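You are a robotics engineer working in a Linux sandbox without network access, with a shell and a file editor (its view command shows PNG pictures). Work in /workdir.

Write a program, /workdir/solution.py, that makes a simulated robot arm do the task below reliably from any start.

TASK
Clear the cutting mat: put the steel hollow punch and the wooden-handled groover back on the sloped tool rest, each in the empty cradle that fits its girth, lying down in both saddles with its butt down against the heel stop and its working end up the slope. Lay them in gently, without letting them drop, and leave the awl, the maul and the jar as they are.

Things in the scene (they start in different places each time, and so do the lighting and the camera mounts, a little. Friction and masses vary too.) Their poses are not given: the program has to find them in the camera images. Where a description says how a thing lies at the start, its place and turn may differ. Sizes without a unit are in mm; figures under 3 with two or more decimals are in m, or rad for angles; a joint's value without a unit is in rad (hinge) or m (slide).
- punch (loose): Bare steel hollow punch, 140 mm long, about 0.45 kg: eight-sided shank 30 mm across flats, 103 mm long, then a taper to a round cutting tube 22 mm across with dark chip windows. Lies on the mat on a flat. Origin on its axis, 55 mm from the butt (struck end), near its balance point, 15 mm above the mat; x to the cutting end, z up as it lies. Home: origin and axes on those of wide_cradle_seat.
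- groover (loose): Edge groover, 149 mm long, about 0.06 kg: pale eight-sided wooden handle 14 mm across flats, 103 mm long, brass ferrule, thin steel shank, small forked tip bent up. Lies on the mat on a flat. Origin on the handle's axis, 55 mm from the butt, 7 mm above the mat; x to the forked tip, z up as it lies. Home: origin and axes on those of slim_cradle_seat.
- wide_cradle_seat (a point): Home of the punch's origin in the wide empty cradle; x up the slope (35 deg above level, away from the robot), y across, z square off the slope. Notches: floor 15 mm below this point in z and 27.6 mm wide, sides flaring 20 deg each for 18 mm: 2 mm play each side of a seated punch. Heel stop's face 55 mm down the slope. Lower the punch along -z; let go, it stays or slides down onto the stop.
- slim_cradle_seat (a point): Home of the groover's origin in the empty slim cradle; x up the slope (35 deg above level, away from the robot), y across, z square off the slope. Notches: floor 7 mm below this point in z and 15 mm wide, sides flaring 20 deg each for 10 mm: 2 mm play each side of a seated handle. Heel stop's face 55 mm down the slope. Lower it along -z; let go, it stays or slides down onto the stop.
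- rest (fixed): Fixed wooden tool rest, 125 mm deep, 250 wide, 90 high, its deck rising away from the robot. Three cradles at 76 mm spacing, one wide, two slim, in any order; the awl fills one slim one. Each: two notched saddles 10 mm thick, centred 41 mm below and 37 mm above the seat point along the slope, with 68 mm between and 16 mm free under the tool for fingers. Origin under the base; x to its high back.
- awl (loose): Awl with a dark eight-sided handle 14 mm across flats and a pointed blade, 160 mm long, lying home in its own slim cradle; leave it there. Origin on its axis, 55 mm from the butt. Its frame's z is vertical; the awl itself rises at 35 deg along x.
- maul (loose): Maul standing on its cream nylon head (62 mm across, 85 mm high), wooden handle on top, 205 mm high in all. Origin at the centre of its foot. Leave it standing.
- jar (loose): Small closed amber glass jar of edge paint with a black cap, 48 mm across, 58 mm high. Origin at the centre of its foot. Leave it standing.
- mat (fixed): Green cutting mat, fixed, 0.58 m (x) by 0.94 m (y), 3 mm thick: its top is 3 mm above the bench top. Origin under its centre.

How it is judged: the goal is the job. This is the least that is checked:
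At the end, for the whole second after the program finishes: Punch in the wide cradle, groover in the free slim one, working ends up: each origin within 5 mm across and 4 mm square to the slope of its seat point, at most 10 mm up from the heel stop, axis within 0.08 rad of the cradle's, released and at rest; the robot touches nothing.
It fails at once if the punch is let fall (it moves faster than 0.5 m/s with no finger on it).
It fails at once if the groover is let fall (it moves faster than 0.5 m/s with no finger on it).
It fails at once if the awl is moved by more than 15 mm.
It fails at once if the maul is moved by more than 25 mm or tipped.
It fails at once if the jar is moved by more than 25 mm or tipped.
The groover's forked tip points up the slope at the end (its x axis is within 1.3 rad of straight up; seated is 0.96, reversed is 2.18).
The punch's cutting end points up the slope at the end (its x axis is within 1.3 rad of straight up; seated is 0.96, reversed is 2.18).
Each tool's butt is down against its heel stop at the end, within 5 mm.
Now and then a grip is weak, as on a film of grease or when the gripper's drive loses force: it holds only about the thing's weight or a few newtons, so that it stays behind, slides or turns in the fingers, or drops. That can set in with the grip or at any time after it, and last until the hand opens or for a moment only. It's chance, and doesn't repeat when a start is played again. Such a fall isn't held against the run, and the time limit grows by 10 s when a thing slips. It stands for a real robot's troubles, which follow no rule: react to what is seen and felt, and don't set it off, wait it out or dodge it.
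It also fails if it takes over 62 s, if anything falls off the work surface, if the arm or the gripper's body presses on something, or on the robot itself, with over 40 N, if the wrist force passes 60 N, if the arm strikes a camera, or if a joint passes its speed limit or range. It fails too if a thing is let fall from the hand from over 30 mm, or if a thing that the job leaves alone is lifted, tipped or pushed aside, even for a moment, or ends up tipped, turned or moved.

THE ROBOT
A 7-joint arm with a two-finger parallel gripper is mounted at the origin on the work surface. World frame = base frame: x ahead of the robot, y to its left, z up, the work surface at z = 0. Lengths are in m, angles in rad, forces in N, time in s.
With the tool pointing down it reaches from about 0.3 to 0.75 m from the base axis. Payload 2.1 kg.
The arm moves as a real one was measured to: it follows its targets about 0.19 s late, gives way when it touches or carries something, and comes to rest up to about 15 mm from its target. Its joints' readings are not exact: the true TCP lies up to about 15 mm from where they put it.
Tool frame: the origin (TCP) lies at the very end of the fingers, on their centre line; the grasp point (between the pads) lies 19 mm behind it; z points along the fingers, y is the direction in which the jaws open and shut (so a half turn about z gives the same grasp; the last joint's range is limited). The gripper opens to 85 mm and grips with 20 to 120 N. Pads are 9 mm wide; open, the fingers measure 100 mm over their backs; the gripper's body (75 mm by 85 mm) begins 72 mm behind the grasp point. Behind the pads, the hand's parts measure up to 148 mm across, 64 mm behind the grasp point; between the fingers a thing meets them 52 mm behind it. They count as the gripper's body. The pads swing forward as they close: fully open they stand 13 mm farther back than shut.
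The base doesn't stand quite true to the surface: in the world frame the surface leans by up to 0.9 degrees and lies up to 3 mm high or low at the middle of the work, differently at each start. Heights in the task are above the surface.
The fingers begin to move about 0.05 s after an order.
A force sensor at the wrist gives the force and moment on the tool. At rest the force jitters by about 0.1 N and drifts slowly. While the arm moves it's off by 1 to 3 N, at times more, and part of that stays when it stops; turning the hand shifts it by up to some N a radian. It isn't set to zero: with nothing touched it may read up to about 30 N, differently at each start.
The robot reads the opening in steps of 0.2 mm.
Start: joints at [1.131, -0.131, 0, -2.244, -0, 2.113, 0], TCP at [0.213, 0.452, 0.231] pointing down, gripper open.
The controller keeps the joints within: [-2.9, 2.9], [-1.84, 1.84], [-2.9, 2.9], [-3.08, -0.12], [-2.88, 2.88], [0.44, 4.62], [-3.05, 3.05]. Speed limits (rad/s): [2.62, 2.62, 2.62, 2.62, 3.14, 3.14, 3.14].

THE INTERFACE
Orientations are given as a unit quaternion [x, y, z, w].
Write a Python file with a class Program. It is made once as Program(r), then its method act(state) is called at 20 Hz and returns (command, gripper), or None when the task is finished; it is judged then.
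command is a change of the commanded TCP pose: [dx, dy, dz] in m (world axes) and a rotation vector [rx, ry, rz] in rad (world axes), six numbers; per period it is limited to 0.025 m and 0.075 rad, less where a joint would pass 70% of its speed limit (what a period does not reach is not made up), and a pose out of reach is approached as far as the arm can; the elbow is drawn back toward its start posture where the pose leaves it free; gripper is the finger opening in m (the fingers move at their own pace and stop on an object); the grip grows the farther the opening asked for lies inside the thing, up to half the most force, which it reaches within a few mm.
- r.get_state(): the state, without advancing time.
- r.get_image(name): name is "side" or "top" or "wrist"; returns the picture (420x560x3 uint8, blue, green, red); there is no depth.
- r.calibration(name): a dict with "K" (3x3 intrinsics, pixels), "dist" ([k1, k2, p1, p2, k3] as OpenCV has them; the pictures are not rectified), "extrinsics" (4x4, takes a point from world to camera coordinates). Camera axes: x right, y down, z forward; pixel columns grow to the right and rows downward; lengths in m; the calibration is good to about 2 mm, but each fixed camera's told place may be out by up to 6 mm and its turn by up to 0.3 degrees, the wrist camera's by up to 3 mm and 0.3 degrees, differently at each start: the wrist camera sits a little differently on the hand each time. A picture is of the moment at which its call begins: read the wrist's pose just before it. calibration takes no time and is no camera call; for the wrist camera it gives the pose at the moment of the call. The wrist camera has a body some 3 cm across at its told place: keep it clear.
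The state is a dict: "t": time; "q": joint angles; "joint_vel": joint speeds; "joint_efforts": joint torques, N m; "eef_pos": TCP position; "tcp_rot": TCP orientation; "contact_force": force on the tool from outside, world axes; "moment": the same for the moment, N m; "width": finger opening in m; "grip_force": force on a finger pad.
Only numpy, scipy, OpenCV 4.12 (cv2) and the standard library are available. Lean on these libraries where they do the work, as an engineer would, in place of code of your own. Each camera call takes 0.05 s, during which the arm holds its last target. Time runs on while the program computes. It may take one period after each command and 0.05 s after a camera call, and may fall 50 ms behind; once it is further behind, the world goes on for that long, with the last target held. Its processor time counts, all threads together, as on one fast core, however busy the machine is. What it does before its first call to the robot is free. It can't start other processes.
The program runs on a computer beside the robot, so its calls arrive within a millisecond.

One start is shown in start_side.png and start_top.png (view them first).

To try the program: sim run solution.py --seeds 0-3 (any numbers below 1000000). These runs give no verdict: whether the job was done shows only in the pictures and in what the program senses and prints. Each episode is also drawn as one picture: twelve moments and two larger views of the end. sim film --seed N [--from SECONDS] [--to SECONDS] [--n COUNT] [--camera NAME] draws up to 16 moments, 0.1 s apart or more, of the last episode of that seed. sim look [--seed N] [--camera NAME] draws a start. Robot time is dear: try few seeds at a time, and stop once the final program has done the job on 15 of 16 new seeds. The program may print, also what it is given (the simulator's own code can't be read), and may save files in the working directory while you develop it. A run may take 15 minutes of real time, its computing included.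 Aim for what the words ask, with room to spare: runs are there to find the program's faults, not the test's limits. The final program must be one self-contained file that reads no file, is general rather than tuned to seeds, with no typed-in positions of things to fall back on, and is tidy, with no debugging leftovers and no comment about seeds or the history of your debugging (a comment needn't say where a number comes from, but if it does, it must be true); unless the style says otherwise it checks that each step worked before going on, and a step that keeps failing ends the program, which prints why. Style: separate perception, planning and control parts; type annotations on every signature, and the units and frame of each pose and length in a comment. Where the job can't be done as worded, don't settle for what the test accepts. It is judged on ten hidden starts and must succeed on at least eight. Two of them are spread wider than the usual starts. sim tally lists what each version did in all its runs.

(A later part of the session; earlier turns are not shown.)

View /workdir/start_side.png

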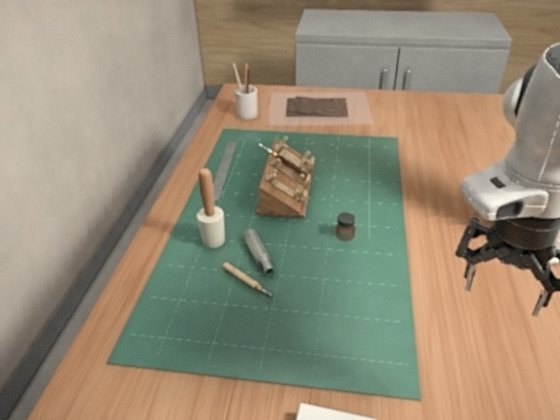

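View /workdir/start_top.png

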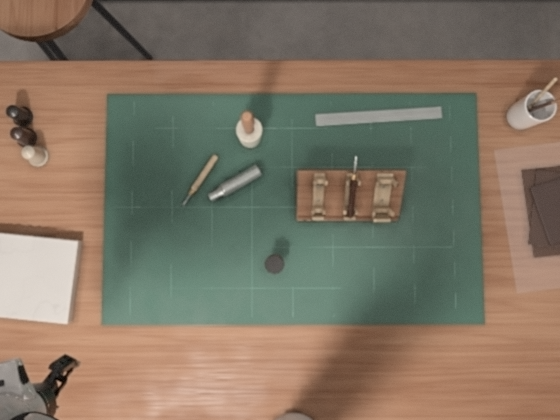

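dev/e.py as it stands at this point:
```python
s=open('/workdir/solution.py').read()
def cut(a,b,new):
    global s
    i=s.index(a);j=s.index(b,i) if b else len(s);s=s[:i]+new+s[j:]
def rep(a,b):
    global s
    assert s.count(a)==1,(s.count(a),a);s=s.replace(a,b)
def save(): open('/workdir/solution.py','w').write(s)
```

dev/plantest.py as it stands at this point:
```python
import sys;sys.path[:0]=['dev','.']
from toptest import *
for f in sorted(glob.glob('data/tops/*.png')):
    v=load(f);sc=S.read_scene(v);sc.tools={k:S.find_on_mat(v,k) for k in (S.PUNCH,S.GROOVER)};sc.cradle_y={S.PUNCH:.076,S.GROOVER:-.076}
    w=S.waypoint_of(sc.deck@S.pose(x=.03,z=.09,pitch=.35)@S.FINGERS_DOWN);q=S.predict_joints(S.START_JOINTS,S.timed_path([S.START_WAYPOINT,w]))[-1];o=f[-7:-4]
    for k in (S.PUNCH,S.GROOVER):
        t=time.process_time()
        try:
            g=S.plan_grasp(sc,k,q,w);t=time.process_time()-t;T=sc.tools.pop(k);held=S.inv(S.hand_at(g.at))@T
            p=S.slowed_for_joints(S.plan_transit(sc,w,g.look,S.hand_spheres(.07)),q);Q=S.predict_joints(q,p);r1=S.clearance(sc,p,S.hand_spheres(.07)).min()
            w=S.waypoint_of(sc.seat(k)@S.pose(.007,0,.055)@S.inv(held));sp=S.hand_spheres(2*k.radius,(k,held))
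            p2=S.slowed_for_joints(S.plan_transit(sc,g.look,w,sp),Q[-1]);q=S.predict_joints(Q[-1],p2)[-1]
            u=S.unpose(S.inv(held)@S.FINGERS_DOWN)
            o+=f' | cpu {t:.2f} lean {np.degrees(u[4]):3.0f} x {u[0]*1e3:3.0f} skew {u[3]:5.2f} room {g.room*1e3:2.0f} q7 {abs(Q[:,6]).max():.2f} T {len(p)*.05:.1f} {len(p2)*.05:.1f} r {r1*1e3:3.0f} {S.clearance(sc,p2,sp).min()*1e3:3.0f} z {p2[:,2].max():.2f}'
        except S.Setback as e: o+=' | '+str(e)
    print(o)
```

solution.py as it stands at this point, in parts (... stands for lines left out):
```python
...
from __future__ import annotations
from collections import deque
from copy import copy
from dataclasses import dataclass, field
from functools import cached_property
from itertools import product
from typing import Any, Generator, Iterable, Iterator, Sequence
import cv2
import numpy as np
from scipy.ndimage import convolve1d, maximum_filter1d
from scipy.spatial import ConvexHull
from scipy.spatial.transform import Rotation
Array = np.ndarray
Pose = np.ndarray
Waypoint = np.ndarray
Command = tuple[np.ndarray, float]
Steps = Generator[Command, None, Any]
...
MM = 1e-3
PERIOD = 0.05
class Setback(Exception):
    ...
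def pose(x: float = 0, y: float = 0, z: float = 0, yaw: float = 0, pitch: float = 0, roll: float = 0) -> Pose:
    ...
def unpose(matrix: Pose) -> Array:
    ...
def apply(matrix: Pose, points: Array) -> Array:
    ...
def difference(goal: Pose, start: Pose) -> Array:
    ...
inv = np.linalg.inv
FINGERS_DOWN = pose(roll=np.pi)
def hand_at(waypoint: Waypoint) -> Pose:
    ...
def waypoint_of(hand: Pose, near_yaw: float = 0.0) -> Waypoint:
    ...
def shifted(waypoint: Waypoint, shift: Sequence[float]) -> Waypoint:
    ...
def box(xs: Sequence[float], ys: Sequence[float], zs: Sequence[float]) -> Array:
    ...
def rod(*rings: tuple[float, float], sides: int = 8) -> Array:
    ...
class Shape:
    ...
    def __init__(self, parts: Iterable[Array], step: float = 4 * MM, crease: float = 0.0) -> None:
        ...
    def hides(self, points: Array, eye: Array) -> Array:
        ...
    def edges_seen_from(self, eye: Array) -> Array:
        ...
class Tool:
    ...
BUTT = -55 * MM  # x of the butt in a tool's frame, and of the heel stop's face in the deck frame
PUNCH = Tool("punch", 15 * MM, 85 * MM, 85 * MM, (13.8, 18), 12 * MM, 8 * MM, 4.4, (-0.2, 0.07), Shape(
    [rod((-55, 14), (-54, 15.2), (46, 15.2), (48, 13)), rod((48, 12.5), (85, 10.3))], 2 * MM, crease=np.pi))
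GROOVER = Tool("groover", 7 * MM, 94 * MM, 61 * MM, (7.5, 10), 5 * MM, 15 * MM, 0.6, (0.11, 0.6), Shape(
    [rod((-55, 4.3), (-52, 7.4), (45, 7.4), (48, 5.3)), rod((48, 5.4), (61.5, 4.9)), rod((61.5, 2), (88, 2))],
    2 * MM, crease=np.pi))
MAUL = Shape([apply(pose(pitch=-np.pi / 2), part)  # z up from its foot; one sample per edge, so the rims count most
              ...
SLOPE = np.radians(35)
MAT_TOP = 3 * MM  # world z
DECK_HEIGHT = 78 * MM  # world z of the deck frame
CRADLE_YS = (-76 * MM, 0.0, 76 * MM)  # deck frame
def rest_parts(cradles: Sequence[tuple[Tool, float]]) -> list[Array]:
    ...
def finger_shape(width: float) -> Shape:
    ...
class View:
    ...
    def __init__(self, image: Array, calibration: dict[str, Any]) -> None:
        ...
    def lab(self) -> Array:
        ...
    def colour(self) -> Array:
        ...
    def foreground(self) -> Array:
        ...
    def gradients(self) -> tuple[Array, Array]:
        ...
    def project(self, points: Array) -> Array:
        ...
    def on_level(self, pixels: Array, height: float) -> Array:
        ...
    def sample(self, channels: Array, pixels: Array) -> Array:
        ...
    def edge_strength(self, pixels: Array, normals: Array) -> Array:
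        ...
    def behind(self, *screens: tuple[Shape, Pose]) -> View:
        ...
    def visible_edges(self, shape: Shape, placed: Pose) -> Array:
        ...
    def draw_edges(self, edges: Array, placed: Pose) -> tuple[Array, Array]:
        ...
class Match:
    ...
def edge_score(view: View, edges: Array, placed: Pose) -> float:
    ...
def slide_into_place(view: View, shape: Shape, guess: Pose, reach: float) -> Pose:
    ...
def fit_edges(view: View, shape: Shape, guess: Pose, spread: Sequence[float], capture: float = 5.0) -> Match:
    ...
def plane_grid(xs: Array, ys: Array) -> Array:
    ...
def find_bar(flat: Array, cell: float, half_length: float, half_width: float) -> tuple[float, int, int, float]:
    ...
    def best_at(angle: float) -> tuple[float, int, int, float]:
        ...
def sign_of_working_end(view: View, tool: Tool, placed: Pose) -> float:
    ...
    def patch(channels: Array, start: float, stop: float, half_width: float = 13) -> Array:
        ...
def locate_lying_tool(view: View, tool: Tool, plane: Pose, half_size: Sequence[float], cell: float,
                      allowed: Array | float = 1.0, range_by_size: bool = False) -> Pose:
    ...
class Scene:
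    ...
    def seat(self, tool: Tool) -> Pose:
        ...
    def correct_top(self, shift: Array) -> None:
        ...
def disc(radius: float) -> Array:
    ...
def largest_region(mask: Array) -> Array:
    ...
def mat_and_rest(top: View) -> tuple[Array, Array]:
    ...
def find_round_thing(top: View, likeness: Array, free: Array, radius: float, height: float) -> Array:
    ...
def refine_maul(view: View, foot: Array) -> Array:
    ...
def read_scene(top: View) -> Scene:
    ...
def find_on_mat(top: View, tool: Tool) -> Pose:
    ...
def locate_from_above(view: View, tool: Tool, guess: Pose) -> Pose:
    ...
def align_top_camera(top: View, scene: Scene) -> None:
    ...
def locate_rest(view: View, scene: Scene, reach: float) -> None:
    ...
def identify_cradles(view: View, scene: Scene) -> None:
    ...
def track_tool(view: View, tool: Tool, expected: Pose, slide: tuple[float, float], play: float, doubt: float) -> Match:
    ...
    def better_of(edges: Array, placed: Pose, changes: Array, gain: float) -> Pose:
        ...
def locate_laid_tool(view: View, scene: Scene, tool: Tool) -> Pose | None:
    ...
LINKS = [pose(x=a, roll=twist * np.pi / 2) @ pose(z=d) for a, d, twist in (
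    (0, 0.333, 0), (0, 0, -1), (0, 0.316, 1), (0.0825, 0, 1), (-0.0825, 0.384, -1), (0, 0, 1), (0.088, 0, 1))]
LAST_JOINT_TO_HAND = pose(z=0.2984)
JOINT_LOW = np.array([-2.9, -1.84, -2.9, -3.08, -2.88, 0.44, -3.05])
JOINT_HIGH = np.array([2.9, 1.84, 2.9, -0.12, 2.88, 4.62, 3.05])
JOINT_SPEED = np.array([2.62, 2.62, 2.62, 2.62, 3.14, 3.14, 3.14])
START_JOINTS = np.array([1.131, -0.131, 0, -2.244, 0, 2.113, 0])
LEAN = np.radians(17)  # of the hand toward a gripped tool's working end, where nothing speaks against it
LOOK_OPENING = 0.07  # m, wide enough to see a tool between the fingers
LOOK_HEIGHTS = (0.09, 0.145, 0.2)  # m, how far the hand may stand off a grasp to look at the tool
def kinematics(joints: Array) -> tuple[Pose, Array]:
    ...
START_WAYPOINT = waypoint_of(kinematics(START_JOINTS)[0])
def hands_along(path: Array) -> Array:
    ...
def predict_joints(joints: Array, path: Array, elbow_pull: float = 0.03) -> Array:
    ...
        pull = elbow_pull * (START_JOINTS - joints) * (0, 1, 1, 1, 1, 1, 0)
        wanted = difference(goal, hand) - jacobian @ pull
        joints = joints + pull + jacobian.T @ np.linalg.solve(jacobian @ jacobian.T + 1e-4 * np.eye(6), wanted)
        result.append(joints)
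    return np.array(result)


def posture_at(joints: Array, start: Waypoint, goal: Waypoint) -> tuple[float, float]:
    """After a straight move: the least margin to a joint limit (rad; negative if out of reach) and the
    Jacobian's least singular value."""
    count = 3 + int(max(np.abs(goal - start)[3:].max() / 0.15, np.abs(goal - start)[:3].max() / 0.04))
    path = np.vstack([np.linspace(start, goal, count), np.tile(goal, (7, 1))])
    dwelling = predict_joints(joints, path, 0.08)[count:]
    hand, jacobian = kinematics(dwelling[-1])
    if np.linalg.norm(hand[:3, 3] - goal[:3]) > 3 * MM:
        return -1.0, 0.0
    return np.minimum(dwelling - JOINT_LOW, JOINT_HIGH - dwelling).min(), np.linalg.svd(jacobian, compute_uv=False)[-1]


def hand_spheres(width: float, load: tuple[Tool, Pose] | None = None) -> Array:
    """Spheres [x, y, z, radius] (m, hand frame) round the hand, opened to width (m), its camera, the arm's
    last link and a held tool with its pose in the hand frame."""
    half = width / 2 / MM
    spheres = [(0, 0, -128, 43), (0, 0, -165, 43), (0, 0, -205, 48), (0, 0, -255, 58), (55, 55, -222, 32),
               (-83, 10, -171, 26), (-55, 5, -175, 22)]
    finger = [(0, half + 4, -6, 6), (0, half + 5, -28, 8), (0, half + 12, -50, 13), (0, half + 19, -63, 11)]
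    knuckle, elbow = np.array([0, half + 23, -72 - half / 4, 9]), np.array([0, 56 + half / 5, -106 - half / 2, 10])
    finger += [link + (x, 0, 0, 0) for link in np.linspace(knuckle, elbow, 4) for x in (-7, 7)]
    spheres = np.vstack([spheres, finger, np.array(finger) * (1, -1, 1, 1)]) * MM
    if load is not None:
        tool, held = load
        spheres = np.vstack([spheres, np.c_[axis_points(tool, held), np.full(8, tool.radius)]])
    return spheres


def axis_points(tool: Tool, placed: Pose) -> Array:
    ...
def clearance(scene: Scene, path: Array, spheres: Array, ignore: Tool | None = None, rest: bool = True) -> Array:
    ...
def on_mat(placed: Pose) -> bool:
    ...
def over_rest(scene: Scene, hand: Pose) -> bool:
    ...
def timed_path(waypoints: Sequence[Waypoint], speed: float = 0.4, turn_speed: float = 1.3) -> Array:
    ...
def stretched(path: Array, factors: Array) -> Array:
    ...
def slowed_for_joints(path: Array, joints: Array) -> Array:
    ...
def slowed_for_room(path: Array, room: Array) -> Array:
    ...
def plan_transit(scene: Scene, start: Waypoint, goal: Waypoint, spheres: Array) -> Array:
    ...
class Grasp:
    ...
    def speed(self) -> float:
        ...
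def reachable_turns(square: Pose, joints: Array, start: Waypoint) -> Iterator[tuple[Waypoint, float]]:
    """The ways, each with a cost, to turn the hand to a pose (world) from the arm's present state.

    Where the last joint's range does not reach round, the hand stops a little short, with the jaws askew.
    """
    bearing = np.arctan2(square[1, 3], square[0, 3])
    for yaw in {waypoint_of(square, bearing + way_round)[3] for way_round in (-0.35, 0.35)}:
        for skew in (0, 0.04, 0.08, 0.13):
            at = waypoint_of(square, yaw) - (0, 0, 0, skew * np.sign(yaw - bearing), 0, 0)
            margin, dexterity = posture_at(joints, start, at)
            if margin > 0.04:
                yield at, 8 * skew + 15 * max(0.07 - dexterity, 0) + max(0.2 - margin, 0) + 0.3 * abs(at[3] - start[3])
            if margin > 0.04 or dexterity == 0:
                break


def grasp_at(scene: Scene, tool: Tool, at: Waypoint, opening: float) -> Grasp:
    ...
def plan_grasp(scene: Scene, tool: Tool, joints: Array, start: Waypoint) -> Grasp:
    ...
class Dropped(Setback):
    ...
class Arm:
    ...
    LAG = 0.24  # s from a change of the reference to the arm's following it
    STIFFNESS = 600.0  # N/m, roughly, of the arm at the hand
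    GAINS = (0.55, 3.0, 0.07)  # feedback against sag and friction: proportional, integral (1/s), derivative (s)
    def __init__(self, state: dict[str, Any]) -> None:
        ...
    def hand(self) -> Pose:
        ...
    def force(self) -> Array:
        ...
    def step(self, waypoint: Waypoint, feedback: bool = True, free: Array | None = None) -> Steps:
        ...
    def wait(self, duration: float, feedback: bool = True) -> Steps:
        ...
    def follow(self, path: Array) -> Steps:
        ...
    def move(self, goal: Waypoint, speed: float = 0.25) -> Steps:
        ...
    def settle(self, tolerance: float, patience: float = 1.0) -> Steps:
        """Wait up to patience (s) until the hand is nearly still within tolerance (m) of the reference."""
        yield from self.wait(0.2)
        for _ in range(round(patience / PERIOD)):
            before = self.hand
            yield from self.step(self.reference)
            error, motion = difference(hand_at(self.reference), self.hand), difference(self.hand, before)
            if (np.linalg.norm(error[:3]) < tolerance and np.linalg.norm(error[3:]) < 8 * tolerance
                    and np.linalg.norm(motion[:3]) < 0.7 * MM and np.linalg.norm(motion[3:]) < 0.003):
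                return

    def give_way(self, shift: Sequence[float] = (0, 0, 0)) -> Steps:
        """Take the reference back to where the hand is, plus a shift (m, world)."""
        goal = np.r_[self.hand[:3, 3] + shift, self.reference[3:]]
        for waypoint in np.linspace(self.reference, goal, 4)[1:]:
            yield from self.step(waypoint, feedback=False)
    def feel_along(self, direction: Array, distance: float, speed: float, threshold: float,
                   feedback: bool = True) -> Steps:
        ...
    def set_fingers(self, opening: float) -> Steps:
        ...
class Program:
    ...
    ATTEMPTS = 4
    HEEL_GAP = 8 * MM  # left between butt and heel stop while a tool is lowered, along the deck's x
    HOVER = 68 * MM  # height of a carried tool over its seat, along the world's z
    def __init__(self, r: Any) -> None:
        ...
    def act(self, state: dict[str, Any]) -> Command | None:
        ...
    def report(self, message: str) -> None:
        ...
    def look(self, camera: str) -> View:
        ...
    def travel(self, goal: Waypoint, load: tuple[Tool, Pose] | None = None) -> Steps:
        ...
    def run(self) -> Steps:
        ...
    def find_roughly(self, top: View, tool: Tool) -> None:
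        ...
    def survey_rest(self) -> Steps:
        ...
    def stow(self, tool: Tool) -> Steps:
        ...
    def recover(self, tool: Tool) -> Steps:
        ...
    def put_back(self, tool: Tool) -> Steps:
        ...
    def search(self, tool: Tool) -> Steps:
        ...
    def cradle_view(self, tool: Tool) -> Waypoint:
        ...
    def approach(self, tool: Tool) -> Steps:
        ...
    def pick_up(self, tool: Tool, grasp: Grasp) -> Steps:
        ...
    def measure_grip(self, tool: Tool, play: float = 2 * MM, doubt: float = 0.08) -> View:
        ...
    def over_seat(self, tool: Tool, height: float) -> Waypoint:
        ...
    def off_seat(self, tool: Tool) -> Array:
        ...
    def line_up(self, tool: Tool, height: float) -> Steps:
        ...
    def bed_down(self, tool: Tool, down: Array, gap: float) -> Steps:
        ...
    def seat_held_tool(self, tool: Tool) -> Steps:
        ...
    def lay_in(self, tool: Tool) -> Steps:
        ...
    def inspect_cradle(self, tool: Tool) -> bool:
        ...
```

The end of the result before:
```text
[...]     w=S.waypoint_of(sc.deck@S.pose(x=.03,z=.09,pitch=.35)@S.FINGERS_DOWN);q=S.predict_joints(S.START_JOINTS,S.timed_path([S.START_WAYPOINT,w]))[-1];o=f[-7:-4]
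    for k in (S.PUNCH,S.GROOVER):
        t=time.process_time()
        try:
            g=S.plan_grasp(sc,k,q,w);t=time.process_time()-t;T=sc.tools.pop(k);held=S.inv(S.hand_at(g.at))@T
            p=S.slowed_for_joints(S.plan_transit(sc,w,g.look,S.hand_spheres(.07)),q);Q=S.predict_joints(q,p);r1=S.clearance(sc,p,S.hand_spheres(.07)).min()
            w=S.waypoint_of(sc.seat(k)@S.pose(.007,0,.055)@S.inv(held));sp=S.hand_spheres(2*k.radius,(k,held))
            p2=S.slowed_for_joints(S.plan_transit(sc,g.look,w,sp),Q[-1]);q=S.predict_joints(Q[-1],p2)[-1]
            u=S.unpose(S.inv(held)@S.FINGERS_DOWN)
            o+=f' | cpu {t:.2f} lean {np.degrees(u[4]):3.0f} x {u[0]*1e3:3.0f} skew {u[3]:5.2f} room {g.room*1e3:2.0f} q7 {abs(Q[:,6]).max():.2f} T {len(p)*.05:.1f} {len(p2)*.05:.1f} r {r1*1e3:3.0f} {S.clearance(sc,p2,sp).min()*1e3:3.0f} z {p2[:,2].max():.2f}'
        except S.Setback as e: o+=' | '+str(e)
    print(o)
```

```bash
cd /workdir && cp solution.py dev/sol_before.py && cat > dev/ed.py <<'EOF'
from e import *
cut('def posture_at(','def hand_spheres','''def posture_at(joints: Array, *stops: Waypoint) -> tuple[float, float]:
    """After straight moves from the first stop to the others: the least margin to a joint limit at those (rad;
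    negative if one is out of reach) and the Jacobian's least singular value at the last."""
    margin, dexterity = np.inf, 0.0
    for start, goal in zip(stops, stops[1:]):
        count = 3 + int(max(np.abs(goal - start)[3:].max() / 0.15, np.abs(goal - start)[:3].max() / 0.04))
        path = np.vstack([np.linspace(start, goal, count), np.tile(goal, (5, 1))])
        dwelling = predict_joints(joints, path, 0.08)[count:]
        joints = dwelling[-1]
        hand, jacobian = kinematics(joints)
        if np.linalg.norm(hand[:3, 3] - goal[:3]) > 3 * MM:
            return -1.0, 0.0
        margin = min(margin, np.minimum(dwelling - JOINT_LOW, JOINT_HIGH - dwelling).min())
        dexterity = np.linalg.svd(jacobian, compute_uv=False)[-1]
    return margin, dexterity


''')
rep("posture_at(joints, start, at)","posture_at(joints, start, shifted(at, -LOOK_HEIGHTS[0] * square[:3, 2]), at)")
rep('''        """Wait up to patience (s) until the hand is nearly still within tolerance (m) of the reference."""
        yield from self.wait(0.2)
''','''        """Wait up to patience (s) until the hand is nearly still within tolerance (m) of the reference.

        If it stays far off, a joint's limit has cut the move short; the missing part is then asked for again.
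        """
        yield from self.wait(0.2)
''')
rep('''np.linalg.norm(motion[3:]) < 0.003):
                return
''','''np.linalg.norm(motion[3:]) < 0.003):
                return
        if np.linalg.norm(error[:3]) > 0.025 or np.linalg.norm(error[3:]) > 0.08:
            goal, self.reference = self.reference, waypoint_of(self.hand, self.reference[3])
            self.history = deque([(self.state["t"] - 1.0, self.reference)], maxlen=12)
            yield from self.move(goal)
            yield from self.wait(0.5)
''')
save()
EOF
python3 dev/ed.py && python3 dev/plantest.py
```

```text
100 | cpu 0.04 lean  17 x   0 skew  0.00 room 22 q7 0.93 T 1.9 1.9 r  44  36 z 0.13 | cpu 0.04 lean  17 x   0 skew  0.00 room 22 q7 0.11 T 1.9 2.5 r  40  37 z 0.13
101 | cpu 0.04 lean  17 x  -0 skew  0.00 room 22 q7 2.29 T 2.3 2.4 r  39  37 z 0.13 | cpu 0.04 lean  17 x   0 skew -0.00 room 22 q7 1.05 T 1.8 1.8 r  40  37 z 0.13
102 | cpu 0.04 lean  17 x  -0 skew  0.00 room 22 q7 0.94 T 1.5 1.3 r  72  37 z 0.13 | cpu 0.04 lean  17 x  -0 skew  0.00 room 22 q7 0.93 T 1.2 1.8 r  35  37 z 0.16
103 | cpu 0.04 lean  17 x   0 skew -0.00 room 22 q7 2.07 T 2.4 2.4 r  37  37 z 0.13 | cpu 0.04 lean  17 x   0 skew  0.00 room 22 q7 1.76 T 2.1 2.2 r  40  36 z 0.13
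104 | cpu 0.04 lean  17 x   0 skew  0.00 room 22 q7 0.51 T 1.6 1.6 r  72  37 z 0.13 | cpu 0.04 lean  17 x   0 skew -0.00 room 22 q7 0.06 T 0.9 1.2 r  40  37 z 0.16
105 | cpu 0.04 lean  17 x  -0 skew  0.00 room 22 q7 1.37 T 2.1 2.1 r  46  37 z 0.13 | cpu 0.04 lean  17 x   0 skew  0.00 room 22 q7 1.66 T 1.9 2.0 r  38  37 z 0.13
106 | cpu 0.04 lean  17 x  -0 skew  0.00 room 22 q7 0.55 T 1.2 1.2 r  45  37 z 0.13 | cpu 0.04 lean  17 x   0 skew -0.00 room 22 q7 0.75 T 1.4 1.7 r  38  37 z 0.13
107 | cpu 0.04 lean  17 x   0 skew  0.00 room 22 q7 0.64 T 1.7 1.7 r  40  37 z 0.16 | cpu 0.04 lean  11 x   0 skew -0.00 room 22 q7 0.55 T 1.1 1.4 r  40  37 z 0.16
108 | cpu 0.04 lean  17 x   0 skew -0.00 room 22 q7 0.32 T 1.8 1.6 r  50  37 z 0.16 | cpu 0.05 lean  17 x  -0 skew -0.00 room 22 q7 1.48 T 2.6 2.6 r  40  37 z 0.13
109 | cpu 0.04 lean  17 x   0 skew  0.00 room 22 q7 0.21 T 1.1 1.0 r  47  37 z 0.16 | cpu 0.05 lean  17 x  -0 skew -0.00 room 22 q7 1.81 T 2.6 2.6 r  40  37 z 0.13
110 | cpu 0.25 lean  16 x   0 skew  0.07 room  3 q7 1.04 T 1.7 2.8 r  27  10 z 0.22 | cpu 0.04 lean  17 x   0 skew -0.00 room 22 q7 0.82 T 1.7 2.1 r  31  37 z 0.13
111 | cpu 0.04 lean  17 x  -0 skew -0.00 room 22 q7 1.36 T 1.9 1.9 r  45  37 z 0.16 | cpu 0.04 lean  17 x   0 skew -0.00 room 22 q7 1.05 T 1.9 1.9 r  40  37 z 0.13
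112 | cpu 0.04 lean  17 x  -0 skew  0.00 room 22 q7 1.98 T 1.9 1.9 r  36  37 z 0.13 | cpu 0.04 lean  17 x   0 skew -0.00 room 22 q7 0.57 T 1.7 2.0 r  36  37 z 0.13
113 | cpu 0.04 lean  17 x  -0 skew  0.00 room 22 q7 0.56 T 1.9 1.8 r  50  37 z 0.13 | cpu 0.04 lean  17 x  -0 skew -0.00 room 22 q7 1.12 T 1.7 2.0 r  40  37 z 0.21
114 | cpu 0.15 lean  17 x   0 skew  0.00 room 22 q7 2.77 T 2.8 2.9 r  38  37 z 0.13 | cpu 0.04 lean  17 x   0 skew  0.00 room 22 q7 0.70 T 1.5 1.9 r  36  37 z 0.13
115 | cpu 0.04 lean  17 x   0 skew  0.00 room 22 q7 0.70 T 1.6 1.4 r  45  37 z 0.13 | cpu 0.04 lean  17 x   0 skew -0.00 room 22 q7 0.61 T 1.6 2.0 r  40  37 z 0.13
116 | cpu 0.04 lean  17 x   0 skew -0.00 room 22 q7 0.69 T 1.2 1.1 r  39  37 z 0.13 | cpu 0.04 lean  17 x   0 skew -0.00 room 22 q7 1.07 T 1.8 1.8 r  40  37 z 0.16
117 | cpu 0.04 lean  17 x   0 skew -0.00 room 22 q7 0.74 T 2.0 1.9 r  72  37 z 0.13 | cpu 0.04 lean  17 x   0 skew  0.00 room 22 q7 1.36 T 1.8 1.9 r  40  36 z 0.13
118 | cpu 0.04 lean  11 x   0 skew -0.00 room 22 q7 0.75 T 1.2 1.3 r  27  31 z 0.16 | cpu 0.04 lean  17 x   0 skew  0.00 room 22 q7 0.19 T 1.4 1.7 r  40  37 z 0.13
119 | cpu 0.04 lean  17 x   0 skew -0.00 room 22 q7 0.16 T 1.6 1.4 r  72  37 z 0.13 | cpu 0.04 lean  17 x   0 skew  0.00 room 22 q7 0.13 T 1.0 1.2 r  40  37 z 0.13
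120 | cpu 0.05 lean  17 x  -0 skew  0.00 room 22 q7 1.52 T 2.1 2.2 r  57  37 z 0.13 | cpu 0.14 lean  17 x   0 skew  0.00 room 22 q7 2.44 T 2.9 2.9 r  40  37 z 0.13
121 | cpu 0.04 lean  17 x  -0 skew  0.00 room 22 q7 2.14 T 2.6 2.6 r  70  37 z 0.13 | cpu 0.04 lean  17 x  -0 skew  0.00 room 22 q7 1.98 T 2.4 2.5 r  40  37 z 0.13
122 | cpu 0.04 lean  17 x   0 skew  0.00 room 22 q7 1.57 T 1.8 1.8 r  72  37 z 0.13 | cpu 0.04 lean  17 x  -0 skew -0.00 room 22 q7 1.28 T 2.2 2.2 r  36  36 z 0.13
123 | cpu 0.04 lean  17 x   0 skew  0.00 room 22 q7 1.55 T 1.9 1.9 r  46  36 z 0.21 | cpu 0.04 lean  17 x   0 skew -0.00 room 22 q7 0.35 T 1.4 1.7 r  40  37 z 0.13
124 | cpu 0.04 lean  17 x   0 skew -0.00 room 22 q7 0.61 T 1.2 1.1 r  39  32 z 0.13 | cpu 0.04 lean  17 x   0 skew  0.00 room 22 q7 0.51 T 1.2 1.6 r  40  37 z 0.13
125 | cpu 0.04 lean  17 x   0 skew  0.00 room 22 q7 0.48 T 1.3 1.4 r  44  37 z 0.13 | cpu 0.04 lean  17 x   0 skew -0.00 room 22 q7 0.68 T 1.8 2.0 r  40  36 z 0.13
126 | cpu 0.14 lean  17 x   0 skew -0.00 room 22 q7 2.48 T 2.4 2.5 r  47  35 z 0.13 | cpu 0.04 lean  17 x   0 skew  0.00 room 22 q7 0.53 T 2.0 2.1 r  36  37 z 0.16
127 | cpu 0.04 lean  17 x   0 skew -0.00 room 22 q7 1.77 T 2.3 2.3 r  53  37 z 0.13 | cpu 0.04 lean  17 x   0 skew -0.00 room 21 q7 0.76 T 1.4 2.0 r  37  37 z 0.22
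128 | cpu 0.04 lean  17 x   0 skew -0.00 room 22 q7 0.39 T 1.4 1.3 r  51  37 z 0.16 | cpu 0.04 lean  11 x   0 skew  0.00 room 22 q7 0.72 T 1.4 1.5 r  37  37 z 0.16
129 | cpu 0.04 lean  17 x   0 skew -0.00 room 22 q7 1.46 T 1.9 1.9 r  40  37 z 0.21 | cpu 0.04 lean  17 x   0 skew  0.00 room 22 q7 1.99 T 2.3 2.4 r  40  37 z 0.13
130 | cpu 0.04 lean  17 x   0 skew -0.00 room 22 q7 1.06 T 1.9 1.9 r  60  37 z 0.13 | cpu 0.04 lean  17 x   0 skew -0.00 room 22 q7 0.36 T 1.5 1.8 r  40  35 z 0.13
131 | cpu 0.04 lean  17 x   0 skew  0.00 room 22 q7 1.25 T 1.7 1.5 r  70  37 z 0.13 | cpu 0.04 lean  17 x   0 skew -0.00 room 22 q7 0.37 T 1.4 1.4 r  40  37 z 0.13
132 | cpu 0.04 lean  17 x  -0 skew -0.00 room 22 q7 1.66 T 2.4 2.4 r  40  37 z 0.13 | cpu 0.06 lean  11 x   0 skew -0.02 room 20 q7 0.58 T 1.4 1.7 r  27  37 z 0.22
133 | cpu 0.16 lean  17 x  -0 skew -0.00 room 22 q7 2.96 T 2.9 2.9 r  56  37 z 0.13 | cpu 0.04 lean  17 x   0 skew  0.00 room 22 q7 1.62 T 2.0 2.0 r  40  37 z 0.13
134 | cpu 0.04 lean  17 x  -0 skew -0.00 room 22 q7 0.70 T 1.4 1.3 r  60  37 z 0.13 | cpu 0.04 lean  17 x   0 skew  0.00 room 22 q7 1.40 T 1.9 2.0 r  36  37 z 0.16
135 | cpu 0.15 lean  17 x   0 skew  0.00 room 22 q7 2.70 T 2.9 2.9 r  49  37 z 0.13 | cpu 0.05 lean  17 x  -0 skew -0.00 room 22 q7 1.92 T 2.5 2.5 r  40  37 z 0.13
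136 | cpu 0.06 lean  17 x   8 skew -0.00 room 20 q7 1.42 T 1.7 1.7 r  42  37 z 0.21 | cpu 0.16 lean  17 x   0 skew  0.00 room 22 q7 2.54 T 2.4 2.6 r  40  37 z 0.13
137 | cpu 0.04 lean  17 x  -0 skew -0.00 room 22 q7 0.97 T 1.9 1.9 r  51  37 z 0.13 | cpu 0.04 lean  17 x   0 skew  0.00 room 22 q7 0.78 T 1.5 2.4 r  28  14 z 0.22
138 | cpu 0.04 lean  17 x   0 skew -0.00 room 22 q7 0.72 T 1.5 1.4 r  45  37 z 0.13 | cpu 0.13 lean  16 x  -0 skew -0.07 room 12 q7 0.65 T 1.4 1.8 r  28  36 z 0.16
139 | cpu 0.14 lean  17 x   0 skew -0.00 room 22 q7 2.59 T 3.2 3.2 r  65  37 z 0.13 | cpu 0.04 lean  17 x   0 skew  0.00 room 22 q7 1.69 T 1.6 1.9 r  37  37 z 0.16
140 | cpu 0.05 lean  17 x  -0 skew  0.00 room 22 q7 2.07 T 2.9 2.9 r  50  37 z 0.13 | cpu 0.05 lean  17 x   0 skew -0.00 room 22 q7 2.29 T 2.7 2.7 r  40  37 z 0.29
141 | cpu 0.04 lean  17 x   0 skew  0.00 room 22 q7 0.68 T 1.3 1.2 r  69  37 z 0.13 | cpu 0.15 lean  17 x  -0 skew  0.00 room 22 q7 2.74 T 2.5 2.6 r  39  37 z 0.13
142 | cpu 0.04 lean   5 x  -0 skew -0.00 room 22 q7 0.81 T 1.8 2.1 r  48  37 z 0.16 | cpu 0.04 lean  17 x  -0 skew  0.00 room 21 q7 1.38 T 2.4 2.6 r  27  27 z 0.22
143 | cpu 0.04 lean  17 x  -0 skew -0.00 room 22 q7 0.77 T 1.7 1.7 r  40  37 z 0.13 | cpu 0.04 lean  17 x   0 skew  0.00 room 22 q7 1.60 T 2.1 2.6 r  40  37 z 0.22
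144 | cpu 0.04 lean  17 x   0 skew -0.00 room 22 q7 1.27 T 2.1 2.1 r  39  36 z 0.13 | cpu 0.04 lean  17 x  -0 skew  0.00 room 22 q7 0.60 T 1.5 1.9 r  40  37 z 0.13
145 | cpu 0.04 lean  17 x   0 skew -0.00 room 22 q7 0.28 T 1.8 1.6 r  65  35 z 0.13 | cpu 0.15 lean  17 x   0 skew -0.00 room 22 q7 2.55 T 2.7 3.2 r  35  37 z 0.22
146 | cpu 0.04 lean  17 x  -0 skew -0.00 room 22 q7 1.04 T 1.5 1.5 r  49  37 z 0.13 | cpu 0.04 lean  17 x  -0 skew -0.00 room 22 q7 0.28 T 1.2 1.7 r  40  37 z 0.13
147 | cpu 0.06 lean   5 x  -0 skew -0.00 room 22 q7 0.85 T 1.5 2.6 r  55  37 z 0.13 | cpu 0.04 lean  17 x   0 skew -0.00 room 22 q7 0.87 T 1.7 1.6 r  36  37 z 0.13
148 | cpu 0.04 lean  17 x  -0 skew -0.00 room 22 q7 0.78 T 1.4 1.4 r  38  37 z 0.13 | cpu 0.05 lean  17 x  -0 skew  0.00 room 22 q7 1.19 T 2.0 2.0 r  40  37 z 0.13
149 | cpu 0.04 lean  17 x   0 skew  0.00 room 22 q7 2.20 T 2.2 2.2 r  40  37 z 0.13 | cpu 0.07 lean  16 x  -0 skew -0.07 room 22 q7 0.52 T 1.3 1.6 r  40  36 z 0.17
150 | cpu 0.04 lean  17 x  -0 skew -0.00 room 22 q7 1.15 T 1.9 1.9 r  35  37 z 0.13 | cpu 0.16 lean  17 x   0 skew -0.00 room 22 q7 2.44 T 2.2 2.5 r  36  37 z 0.13
151 | cpu 0.04 lean  17 x   0 skew  0.00 room 22 q7 2.42 T 2.5 2.6 r  59  37 z 0.13 | cpu 0.04 lean  17 x  -0 skew -0.00 room 22 q7 1.16 T 1.6 1.9 r  39  37 z 0.13
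152 | cpu 0.16 lean  17 x   0 skew  0.00 room 22 q7 2.94 T 2.6 2.6 r  38  37 z 0.13 | cpu 0.21 lean  31 x  15 skew  0.00 room 22 q7 2.02 T 2.7 2.5 r  40  37 z 0.14
153 | cpu 0.05 lean  17 x   0 skew  0.00 room 22 q7 2.01 T 2.6 2.6 r  40  37 z 0.13 | cpu 0.05 lean  17 x  -0 skew  0.00 room 22 q7 2.11 T 2.5 2.5 r  39  36 z 0.13
154 | cpu 0.04 lean  17 x  -0 skew -0.00 room 22 q7 0.38 T 1.8 1.6 r  72  37 z 0.13 | cpu 0.04 lean  17 x   0 skew -0.00 room 22 q7 1.40 T 2.1 2.1 r  40  37 z 0.21
155 | cpu 0.04 lean  17 x   0 skew  0.00 room 22 q7 0.74 T 1.8 1.8 r  40  36 z 0.13 | cpu 0.04 lean  17 x   0 skew -0.00 room 22 q7 1.44 T 1.7 2.0 r  40  37 z 0.13
156 | cpu 0.04 lean  17 x  -0 skew -0.00 room 22 q7 0.88 T 1.3 1.2 r  60  37 z 0.13 | cpu 0.04 lean  17 x  -0 skew -0.00 room 22 q7 0.84 T 1.8 1.9 r  40  37 z 0.13
157 | cpu 0.04 lean  17 x  -0 skew -0.00 room 22 q7 1.64 T 2.6 2.6 r  39  35 z 0.13 | cpu 0.04 lean  17 x   0 skew -0.00 room 22 q7 1.69 T 1.8 2.0 r  39  37 z 0.13
158 | cpu 0.04 lean  17 x   0 skew -0.00 room 22 q7 1.99 T 2.7 2.7 r  62  37 z 0.13 | cpu 0.04 lean  17 x   0 skew -0.00 room 22 q7 0.96 T 1.4 1.8 r  35  37 z 0.16
159 | cpu 0.04 lean  17 x   0 skew -0.00 room 22 q7 1.21 T 1.6 1.5 r  41  37 z 0.13 | cpu 0.04 lean  17 x   0 skew  0.00 room 21 q7 0.13 T 0.9 1.4 r  40  37 z 0.17
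```

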